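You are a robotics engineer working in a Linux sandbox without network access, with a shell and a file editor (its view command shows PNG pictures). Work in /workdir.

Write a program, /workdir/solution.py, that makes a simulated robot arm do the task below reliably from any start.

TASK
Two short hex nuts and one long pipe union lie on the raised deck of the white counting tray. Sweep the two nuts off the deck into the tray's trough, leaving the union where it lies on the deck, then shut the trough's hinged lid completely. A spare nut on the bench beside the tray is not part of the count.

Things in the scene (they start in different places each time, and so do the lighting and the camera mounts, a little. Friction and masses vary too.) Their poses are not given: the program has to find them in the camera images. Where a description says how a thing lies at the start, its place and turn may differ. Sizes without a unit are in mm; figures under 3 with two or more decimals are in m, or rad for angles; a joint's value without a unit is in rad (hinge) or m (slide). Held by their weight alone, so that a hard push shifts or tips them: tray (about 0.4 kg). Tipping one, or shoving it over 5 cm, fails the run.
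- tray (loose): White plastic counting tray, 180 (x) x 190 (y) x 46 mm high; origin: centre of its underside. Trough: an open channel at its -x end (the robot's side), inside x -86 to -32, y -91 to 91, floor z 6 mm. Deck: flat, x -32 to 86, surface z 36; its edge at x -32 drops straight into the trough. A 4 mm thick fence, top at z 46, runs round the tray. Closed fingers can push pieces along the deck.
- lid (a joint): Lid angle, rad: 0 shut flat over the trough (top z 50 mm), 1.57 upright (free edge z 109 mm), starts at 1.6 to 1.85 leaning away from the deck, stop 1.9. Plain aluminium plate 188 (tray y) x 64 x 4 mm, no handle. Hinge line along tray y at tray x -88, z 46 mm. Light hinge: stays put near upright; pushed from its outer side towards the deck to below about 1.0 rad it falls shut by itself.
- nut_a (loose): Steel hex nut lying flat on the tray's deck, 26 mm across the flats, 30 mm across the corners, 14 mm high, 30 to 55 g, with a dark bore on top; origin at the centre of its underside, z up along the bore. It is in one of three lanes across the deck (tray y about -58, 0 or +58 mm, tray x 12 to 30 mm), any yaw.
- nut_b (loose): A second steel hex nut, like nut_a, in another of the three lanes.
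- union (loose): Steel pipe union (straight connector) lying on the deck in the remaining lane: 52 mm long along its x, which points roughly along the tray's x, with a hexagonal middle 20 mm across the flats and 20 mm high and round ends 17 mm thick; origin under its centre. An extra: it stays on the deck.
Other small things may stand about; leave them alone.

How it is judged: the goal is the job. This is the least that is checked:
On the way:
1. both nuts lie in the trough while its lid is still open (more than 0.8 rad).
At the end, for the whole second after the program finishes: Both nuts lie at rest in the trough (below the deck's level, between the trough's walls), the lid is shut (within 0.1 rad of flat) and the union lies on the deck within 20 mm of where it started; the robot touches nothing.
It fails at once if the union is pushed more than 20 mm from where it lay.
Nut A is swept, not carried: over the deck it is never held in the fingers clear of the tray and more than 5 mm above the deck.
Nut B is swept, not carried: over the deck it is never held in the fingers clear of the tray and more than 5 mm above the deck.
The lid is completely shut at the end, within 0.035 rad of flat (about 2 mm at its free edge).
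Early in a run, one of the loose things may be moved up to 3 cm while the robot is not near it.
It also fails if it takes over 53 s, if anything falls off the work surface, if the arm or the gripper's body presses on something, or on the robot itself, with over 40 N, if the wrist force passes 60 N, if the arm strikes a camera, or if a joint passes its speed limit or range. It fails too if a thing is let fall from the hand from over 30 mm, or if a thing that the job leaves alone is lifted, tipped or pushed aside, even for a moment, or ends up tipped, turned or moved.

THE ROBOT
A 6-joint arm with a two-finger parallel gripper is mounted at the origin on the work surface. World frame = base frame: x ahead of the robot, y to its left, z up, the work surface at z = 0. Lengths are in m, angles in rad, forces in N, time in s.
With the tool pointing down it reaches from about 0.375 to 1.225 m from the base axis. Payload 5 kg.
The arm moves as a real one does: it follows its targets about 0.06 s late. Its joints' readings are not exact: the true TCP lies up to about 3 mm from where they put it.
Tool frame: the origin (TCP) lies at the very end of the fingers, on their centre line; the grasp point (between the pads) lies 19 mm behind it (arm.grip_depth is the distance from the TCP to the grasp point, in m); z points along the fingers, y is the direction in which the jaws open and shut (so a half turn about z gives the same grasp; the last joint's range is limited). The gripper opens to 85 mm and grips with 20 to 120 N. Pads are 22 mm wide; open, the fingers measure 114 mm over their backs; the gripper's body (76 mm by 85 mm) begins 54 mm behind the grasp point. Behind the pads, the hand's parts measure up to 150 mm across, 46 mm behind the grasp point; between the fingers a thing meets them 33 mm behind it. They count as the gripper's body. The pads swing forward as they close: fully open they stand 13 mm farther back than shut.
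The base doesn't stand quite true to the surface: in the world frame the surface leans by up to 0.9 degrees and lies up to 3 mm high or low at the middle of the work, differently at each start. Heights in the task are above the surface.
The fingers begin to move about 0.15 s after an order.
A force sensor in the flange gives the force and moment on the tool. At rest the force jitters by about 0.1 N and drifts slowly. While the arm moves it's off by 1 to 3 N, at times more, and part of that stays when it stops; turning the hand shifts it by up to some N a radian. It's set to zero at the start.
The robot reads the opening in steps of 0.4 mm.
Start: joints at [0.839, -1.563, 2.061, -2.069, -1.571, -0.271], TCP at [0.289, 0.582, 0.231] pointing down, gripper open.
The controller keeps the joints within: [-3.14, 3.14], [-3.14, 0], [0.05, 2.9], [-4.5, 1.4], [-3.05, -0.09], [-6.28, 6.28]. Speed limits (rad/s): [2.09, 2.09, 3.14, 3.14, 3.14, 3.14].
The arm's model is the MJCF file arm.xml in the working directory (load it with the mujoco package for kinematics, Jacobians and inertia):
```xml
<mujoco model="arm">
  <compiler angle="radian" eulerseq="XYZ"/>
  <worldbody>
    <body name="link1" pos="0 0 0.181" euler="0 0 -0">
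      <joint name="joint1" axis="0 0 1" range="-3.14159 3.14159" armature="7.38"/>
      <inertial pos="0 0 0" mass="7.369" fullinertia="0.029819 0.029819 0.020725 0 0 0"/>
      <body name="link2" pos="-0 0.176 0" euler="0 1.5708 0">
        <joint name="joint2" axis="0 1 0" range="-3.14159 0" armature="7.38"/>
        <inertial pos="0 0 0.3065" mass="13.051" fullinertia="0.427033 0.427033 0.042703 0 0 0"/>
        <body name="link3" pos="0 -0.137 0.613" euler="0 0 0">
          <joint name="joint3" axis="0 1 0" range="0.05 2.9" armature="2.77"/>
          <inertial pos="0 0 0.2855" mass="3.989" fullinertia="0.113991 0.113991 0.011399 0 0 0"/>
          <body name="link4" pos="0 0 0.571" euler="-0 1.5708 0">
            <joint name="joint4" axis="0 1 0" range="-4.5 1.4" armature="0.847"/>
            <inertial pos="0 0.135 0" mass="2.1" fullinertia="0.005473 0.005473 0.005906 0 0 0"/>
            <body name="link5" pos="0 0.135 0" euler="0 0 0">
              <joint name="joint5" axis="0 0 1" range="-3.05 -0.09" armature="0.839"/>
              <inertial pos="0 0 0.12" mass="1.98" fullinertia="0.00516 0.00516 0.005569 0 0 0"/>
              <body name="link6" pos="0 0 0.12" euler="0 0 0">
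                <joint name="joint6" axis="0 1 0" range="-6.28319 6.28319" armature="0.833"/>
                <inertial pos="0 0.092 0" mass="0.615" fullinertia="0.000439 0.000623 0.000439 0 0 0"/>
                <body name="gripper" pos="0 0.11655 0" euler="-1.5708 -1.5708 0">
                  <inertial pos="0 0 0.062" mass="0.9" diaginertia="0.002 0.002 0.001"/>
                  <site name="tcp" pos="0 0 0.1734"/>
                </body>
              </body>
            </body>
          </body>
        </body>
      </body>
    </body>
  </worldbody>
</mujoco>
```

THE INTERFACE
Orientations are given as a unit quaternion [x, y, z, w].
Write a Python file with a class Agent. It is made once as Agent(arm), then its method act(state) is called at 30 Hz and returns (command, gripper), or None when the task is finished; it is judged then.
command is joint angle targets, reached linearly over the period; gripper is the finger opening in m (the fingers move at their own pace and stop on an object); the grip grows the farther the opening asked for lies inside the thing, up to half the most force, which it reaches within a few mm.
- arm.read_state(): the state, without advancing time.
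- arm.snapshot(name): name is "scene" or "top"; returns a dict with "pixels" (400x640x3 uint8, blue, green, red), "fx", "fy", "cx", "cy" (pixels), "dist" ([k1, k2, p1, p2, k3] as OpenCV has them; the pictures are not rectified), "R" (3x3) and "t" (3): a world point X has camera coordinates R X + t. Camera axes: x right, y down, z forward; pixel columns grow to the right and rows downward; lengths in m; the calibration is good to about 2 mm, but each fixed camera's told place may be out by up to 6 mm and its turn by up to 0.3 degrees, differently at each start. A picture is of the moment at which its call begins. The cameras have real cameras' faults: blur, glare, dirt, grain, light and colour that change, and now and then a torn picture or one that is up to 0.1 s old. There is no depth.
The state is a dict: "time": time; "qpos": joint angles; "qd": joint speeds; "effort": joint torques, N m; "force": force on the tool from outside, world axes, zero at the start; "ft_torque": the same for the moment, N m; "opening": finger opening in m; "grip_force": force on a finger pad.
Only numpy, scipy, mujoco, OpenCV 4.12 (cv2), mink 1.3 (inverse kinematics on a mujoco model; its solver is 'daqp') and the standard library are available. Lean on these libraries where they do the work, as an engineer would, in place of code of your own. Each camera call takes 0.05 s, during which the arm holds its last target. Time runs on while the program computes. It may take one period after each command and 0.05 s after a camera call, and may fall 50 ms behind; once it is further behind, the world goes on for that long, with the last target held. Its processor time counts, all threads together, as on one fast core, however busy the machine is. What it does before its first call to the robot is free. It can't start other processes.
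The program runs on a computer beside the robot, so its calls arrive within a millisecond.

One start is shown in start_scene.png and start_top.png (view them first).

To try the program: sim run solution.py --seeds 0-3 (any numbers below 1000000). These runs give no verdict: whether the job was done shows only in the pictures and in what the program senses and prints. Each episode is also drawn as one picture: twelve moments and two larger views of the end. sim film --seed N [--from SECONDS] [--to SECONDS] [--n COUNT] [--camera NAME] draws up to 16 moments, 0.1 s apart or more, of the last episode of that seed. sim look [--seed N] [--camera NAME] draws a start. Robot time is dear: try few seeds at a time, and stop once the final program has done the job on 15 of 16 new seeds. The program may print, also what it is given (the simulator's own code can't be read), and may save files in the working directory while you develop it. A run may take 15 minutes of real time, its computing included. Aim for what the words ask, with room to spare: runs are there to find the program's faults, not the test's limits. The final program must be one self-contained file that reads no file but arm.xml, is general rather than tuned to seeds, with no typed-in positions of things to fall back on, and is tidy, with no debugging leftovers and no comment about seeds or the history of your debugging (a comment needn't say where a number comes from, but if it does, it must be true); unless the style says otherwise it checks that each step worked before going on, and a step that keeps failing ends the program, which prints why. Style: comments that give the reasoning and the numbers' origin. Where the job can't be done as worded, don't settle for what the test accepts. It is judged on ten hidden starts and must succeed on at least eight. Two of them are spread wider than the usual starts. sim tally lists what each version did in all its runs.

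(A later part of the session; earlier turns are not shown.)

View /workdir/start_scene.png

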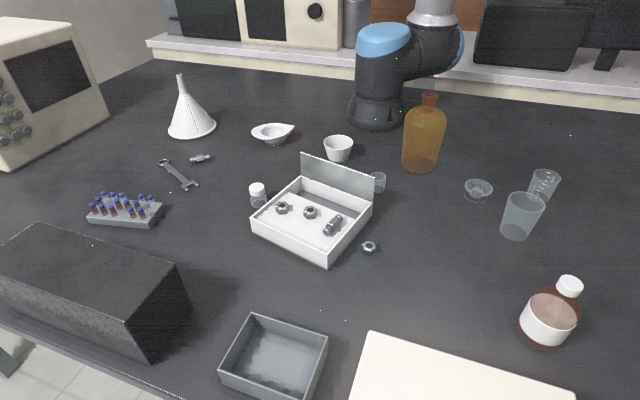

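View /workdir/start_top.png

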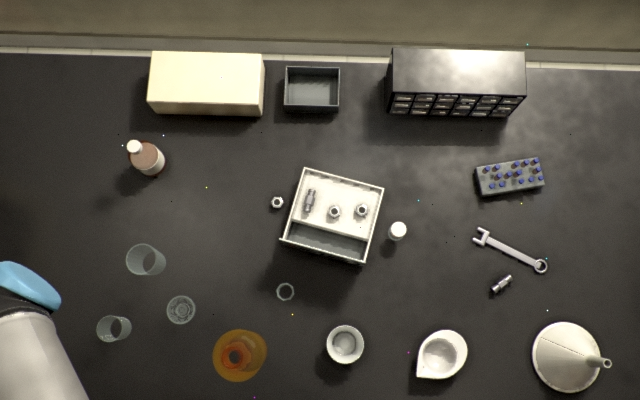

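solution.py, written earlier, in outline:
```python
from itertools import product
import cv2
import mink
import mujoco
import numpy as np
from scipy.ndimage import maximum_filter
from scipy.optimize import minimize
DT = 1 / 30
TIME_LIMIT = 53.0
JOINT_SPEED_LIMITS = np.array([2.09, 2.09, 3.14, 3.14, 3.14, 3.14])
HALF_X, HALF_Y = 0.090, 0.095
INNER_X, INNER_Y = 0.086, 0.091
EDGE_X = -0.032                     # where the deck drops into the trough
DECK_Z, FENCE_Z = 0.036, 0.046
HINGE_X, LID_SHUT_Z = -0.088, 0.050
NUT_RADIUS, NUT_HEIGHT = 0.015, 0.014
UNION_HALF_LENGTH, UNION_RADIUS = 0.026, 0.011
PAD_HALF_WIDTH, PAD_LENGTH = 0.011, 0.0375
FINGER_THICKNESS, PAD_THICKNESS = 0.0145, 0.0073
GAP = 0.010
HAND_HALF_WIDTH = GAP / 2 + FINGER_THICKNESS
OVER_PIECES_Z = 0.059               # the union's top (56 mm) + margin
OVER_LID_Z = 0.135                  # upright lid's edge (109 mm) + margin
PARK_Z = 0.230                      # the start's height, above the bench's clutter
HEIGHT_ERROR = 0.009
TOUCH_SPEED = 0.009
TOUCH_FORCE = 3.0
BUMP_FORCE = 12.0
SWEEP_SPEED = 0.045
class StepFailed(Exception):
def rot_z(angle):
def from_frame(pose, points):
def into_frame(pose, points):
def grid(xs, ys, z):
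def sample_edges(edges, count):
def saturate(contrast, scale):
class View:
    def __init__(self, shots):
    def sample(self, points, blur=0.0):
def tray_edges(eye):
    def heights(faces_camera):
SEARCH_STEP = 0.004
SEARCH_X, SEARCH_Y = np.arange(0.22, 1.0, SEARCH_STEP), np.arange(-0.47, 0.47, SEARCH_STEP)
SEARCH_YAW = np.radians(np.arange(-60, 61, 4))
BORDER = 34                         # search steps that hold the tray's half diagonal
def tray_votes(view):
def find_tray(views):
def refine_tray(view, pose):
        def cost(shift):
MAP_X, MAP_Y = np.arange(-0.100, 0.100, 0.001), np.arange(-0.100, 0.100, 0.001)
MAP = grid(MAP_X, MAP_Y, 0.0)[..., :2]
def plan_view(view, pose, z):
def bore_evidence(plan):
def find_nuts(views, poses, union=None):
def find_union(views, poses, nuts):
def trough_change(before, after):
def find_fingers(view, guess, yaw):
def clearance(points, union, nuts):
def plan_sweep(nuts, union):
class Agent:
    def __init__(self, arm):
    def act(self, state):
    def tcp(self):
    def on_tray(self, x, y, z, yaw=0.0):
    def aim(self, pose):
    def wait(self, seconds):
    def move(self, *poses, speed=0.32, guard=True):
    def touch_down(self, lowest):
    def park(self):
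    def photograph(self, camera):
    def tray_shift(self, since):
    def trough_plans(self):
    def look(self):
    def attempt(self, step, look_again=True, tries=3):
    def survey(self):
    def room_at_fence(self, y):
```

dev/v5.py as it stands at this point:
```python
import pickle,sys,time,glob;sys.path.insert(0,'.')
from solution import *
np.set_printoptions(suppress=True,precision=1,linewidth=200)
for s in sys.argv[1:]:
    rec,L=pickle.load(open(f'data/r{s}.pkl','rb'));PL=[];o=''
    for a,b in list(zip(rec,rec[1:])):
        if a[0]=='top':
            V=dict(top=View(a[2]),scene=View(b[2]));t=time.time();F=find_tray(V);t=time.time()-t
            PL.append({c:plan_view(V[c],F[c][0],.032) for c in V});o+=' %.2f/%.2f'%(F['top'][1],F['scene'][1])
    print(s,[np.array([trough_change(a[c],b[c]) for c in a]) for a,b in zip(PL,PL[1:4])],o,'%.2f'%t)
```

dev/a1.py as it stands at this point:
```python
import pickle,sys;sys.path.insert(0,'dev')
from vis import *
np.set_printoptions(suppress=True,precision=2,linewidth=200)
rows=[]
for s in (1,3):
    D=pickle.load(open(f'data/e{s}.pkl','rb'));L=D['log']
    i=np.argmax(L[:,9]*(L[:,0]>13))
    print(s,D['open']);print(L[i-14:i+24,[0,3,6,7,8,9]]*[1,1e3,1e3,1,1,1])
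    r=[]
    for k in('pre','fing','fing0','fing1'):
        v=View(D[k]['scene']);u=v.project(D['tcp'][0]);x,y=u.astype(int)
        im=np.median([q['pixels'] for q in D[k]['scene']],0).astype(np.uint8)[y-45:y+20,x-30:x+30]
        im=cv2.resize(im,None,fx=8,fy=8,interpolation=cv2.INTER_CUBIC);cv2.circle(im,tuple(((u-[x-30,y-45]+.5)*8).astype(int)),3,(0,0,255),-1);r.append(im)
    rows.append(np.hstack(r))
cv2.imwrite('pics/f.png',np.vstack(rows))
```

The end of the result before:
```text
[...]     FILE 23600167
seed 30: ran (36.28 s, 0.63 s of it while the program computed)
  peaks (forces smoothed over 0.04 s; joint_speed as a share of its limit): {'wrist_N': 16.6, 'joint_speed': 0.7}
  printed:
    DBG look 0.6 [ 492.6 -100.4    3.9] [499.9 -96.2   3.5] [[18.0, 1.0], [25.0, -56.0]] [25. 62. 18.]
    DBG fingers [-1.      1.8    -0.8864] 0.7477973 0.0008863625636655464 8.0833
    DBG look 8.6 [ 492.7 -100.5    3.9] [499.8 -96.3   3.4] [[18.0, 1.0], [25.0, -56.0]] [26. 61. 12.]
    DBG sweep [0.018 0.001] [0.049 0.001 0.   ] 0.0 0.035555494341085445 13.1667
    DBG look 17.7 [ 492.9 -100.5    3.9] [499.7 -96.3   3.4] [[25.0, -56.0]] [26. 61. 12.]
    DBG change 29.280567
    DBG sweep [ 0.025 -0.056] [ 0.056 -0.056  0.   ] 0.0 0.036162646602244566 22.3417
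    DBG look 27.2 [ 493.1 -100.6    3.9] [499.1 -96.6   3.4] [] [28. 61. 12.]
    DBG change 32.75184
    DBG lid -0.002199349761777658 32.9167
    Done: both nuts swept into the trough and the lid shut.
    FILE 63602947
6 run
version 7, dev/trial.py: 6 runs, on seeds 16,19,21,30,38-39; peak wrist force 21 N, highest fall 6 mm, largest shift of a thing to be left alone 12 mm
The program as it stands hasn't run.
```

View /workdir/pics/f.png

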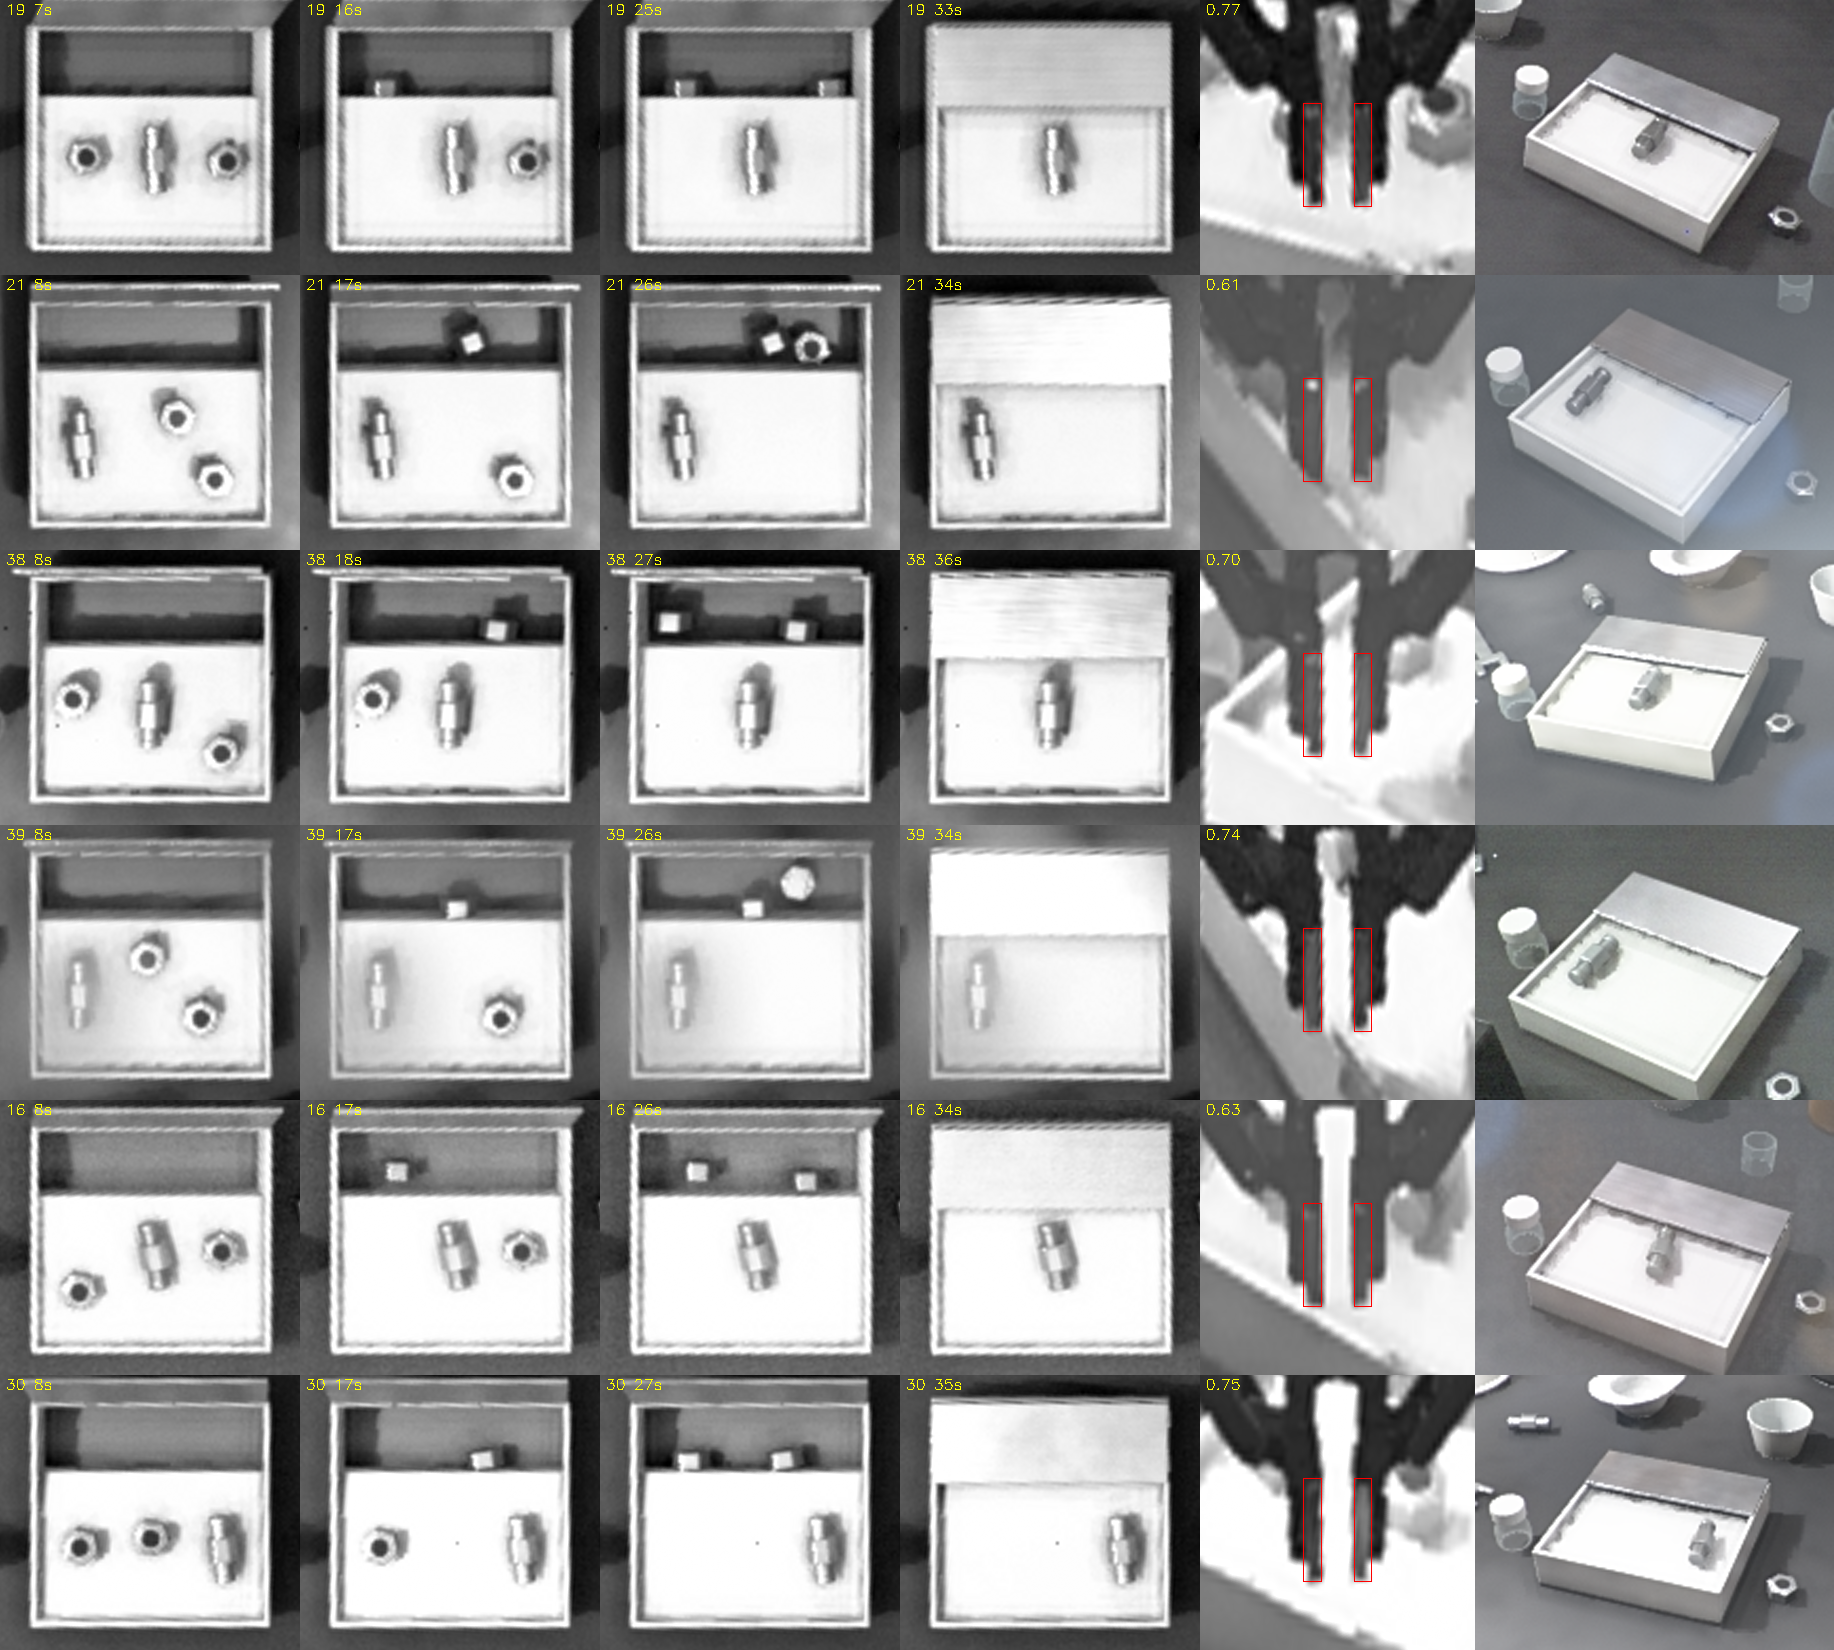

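```bash
cd /workdir; sim tally; cat > dev/diff.py <<'E'
import pickle,sys;sys.path.insert(0,'.')
from solution import *
R=[]
for s in sys.argv[1:]:
    rec,L=pickle.load(open(f'data/r{s}.pkl','rb'));r=[]
    for c in('top','scene'):
        x=[q for q in rec if q[0]==c];a,b=View(x[0][2]).grey,View(x[-1][2]).grey
        b=b*np.median(a)/np.median(b);r.append(np.clip(np.dstack([a,b,b])*1.4,0,255).astype(np.uint8))
    cv2.putText(r[0],s,(5,20),0,.7,(0,255,255),2);R.append(np.hstack(r))
    i=np.linalg.norm(L[:,4:7],axis=1).argmax();print(s,L[i].round(3))
cv2.imwrite('pics/f.png',np.vstack(R))
E
python dev/diff.py 19 38 30 39
```

View /workdir/pics/f.png

```text
version 1, dev/grab.py: 2 runs, on seeds 0-1; peak wrist force 0 N, highest fall 0 mm, largest shift of a thing to be left alone 0 mm
version 2, dev/grab.py: 14 runs, on seeds 2-15; peak wrist force 0 N, highest fall 0 mm, largest shift of a thing to be left alone 0 mm
version 3, dev/exp1.py: 5 runs, on seeds 0-4; peak wrist force 150 N, highest fall 0 mm, largest shift of a thing to be left alone 107 mm
version 4, dev/trial.py: 2 runs, on seeds 0-1; peak wrist force 12 N, highest fall 6 mm, largest shift of a thing to be left alone 1 mm
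version 5, dev/trial.py: 5 runs, on seeds 0,4,6,8,11; peak wrist force 15 N, highest fall 7 mm, largest shift of a thing to be left alone 1 mm
version 6, dev/grab.py: 32 runs, on seeds 16-47; peak wrist force 0 N, highest fall 0 mm, largest shift of a thing to be left alone 0 mm
version 7, dev/trial.py: 6 runs, on seeds 16,19,21,30,38-39; peak wrist force 21 N, highest fall 6 mm, largest shift of a thing to be left alone 12 mm
The program as it stands hasn't run.
19 [ 1.2383e+01  4.8400e-01  1.2300e-01  3.7000e-02 -6.5260e+00 -1.2500e-01
  2.3855e+01  1.0000e-02  1.2219e+01]
38 [ 2.3483e+01  5.5600e-01 -2.2500e-01  4.0000e-02 -5.7250e+00  3.6410e+00
  1.7017e+01  1.0000e-02  8.4440e+00]
30 [ 1.3200e+01  5.5000e-01 -9.4000e-02  3.6000e-02 -5.1630e+00  3.0450e+00
  1.9129e+01  1.0000e-02  9.8640e+00]
39 [ 1.3350e+01  6.9200e-01 -9.3000e-02  3.9000e-02 -3.8540e+00  3.7500e-01
  1.5765e+01  1.0000e-02  8.1360e+00]
```

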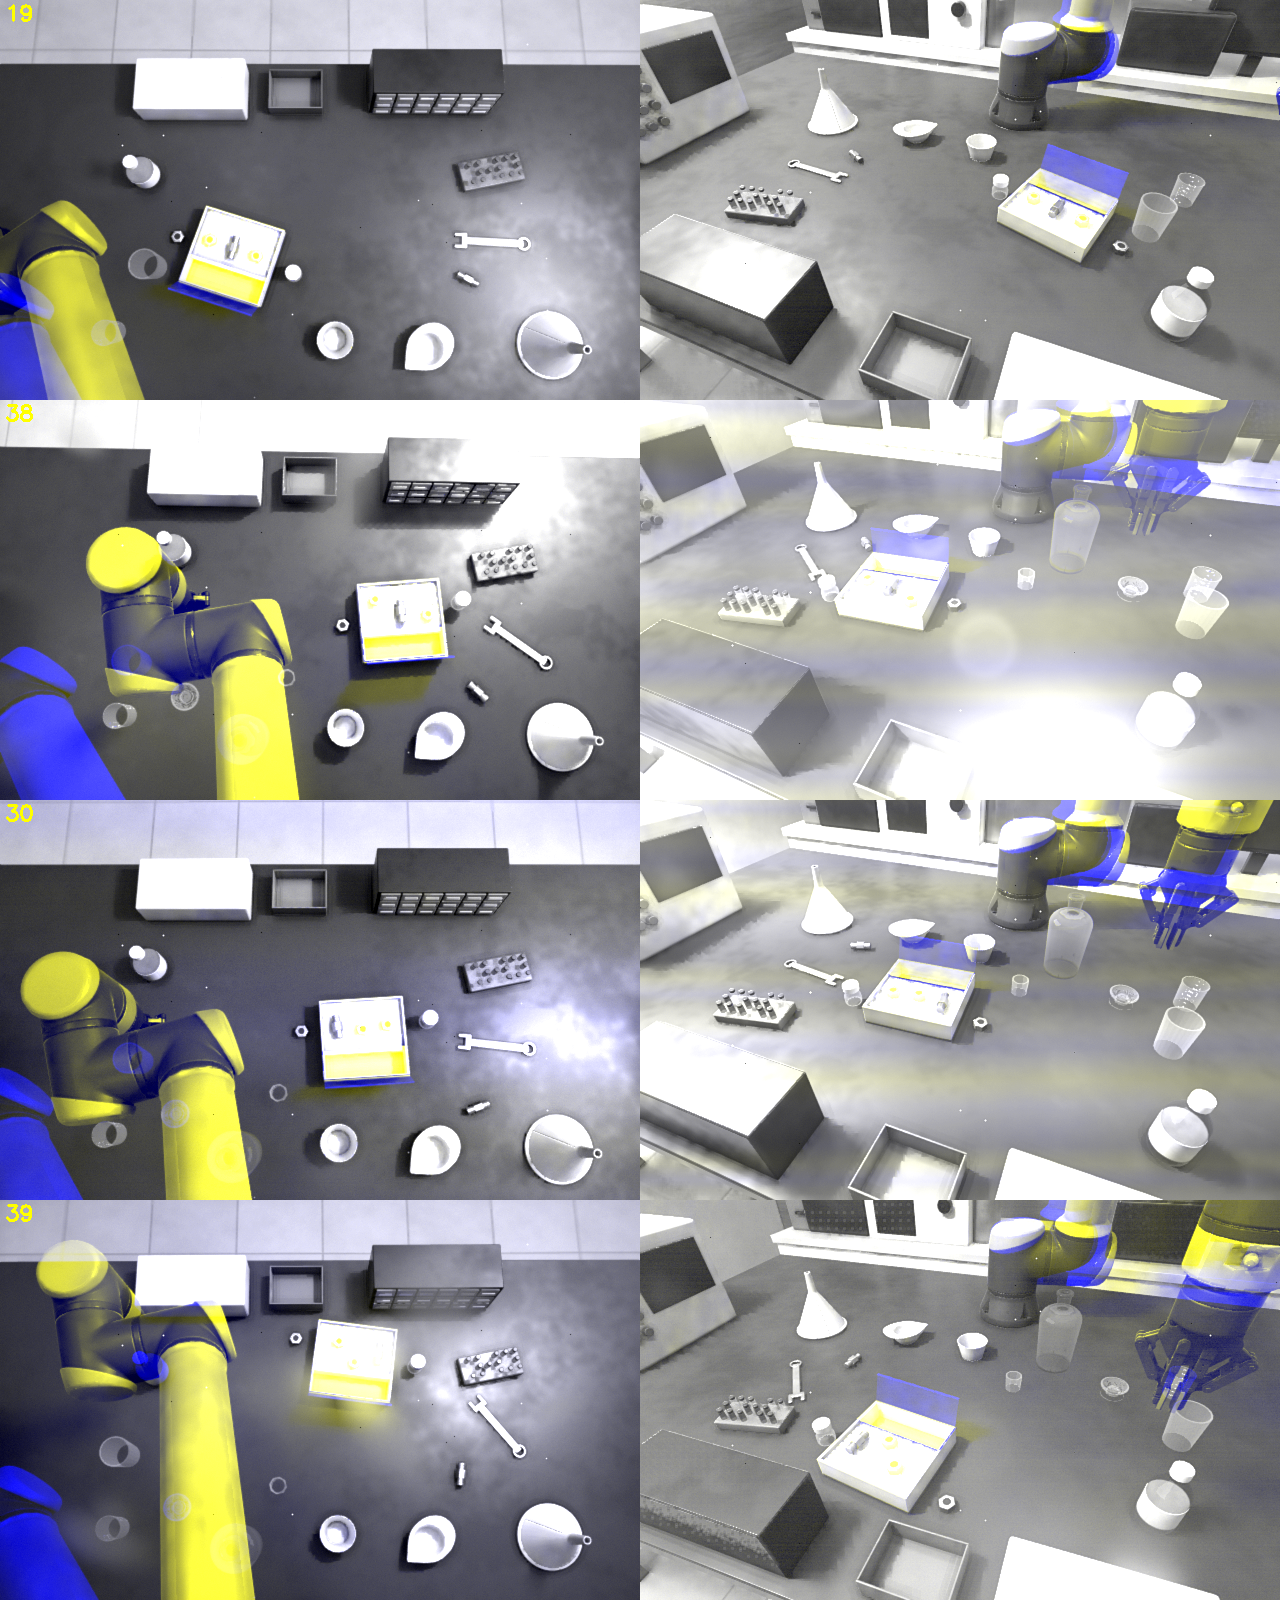

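```bash
cd /workdir; cat > dev/diff.py <<'E'
import pickle,sys;sys.path.insert(0,'.')
from solution import *
R=[]
for s in sys.argv[1:]:
    rec,L=pickle.load(open(f'data/r{s}.pkl','rb'));r=[]
    for c in('top','scene'):
        x=[q for q in rec if q[0]==c];a,b=[np.log(cv2.GaussianBlur(View(q[2]).grey,(0,0),.8)+20) for q in(x[0],x[-1])]
        d=b-a;d-=cv2.GaussianBlur(d,(0,0),6);r.append(np.clip(np.dstack([a*40-60+d*400,a*40-60,a*40-60-d*400]),0,255).astype(np.uint8))
    cv2.putText(r[0],s,(5,20),0,.7,(0,255,255),2);R.append(np.hstack(r))
cv2.imwrite('pics/f.png',np.vstack(R))
E
python dev/diff.py 21 16 19 38 30 39
```

View /workdir/pics/f.png

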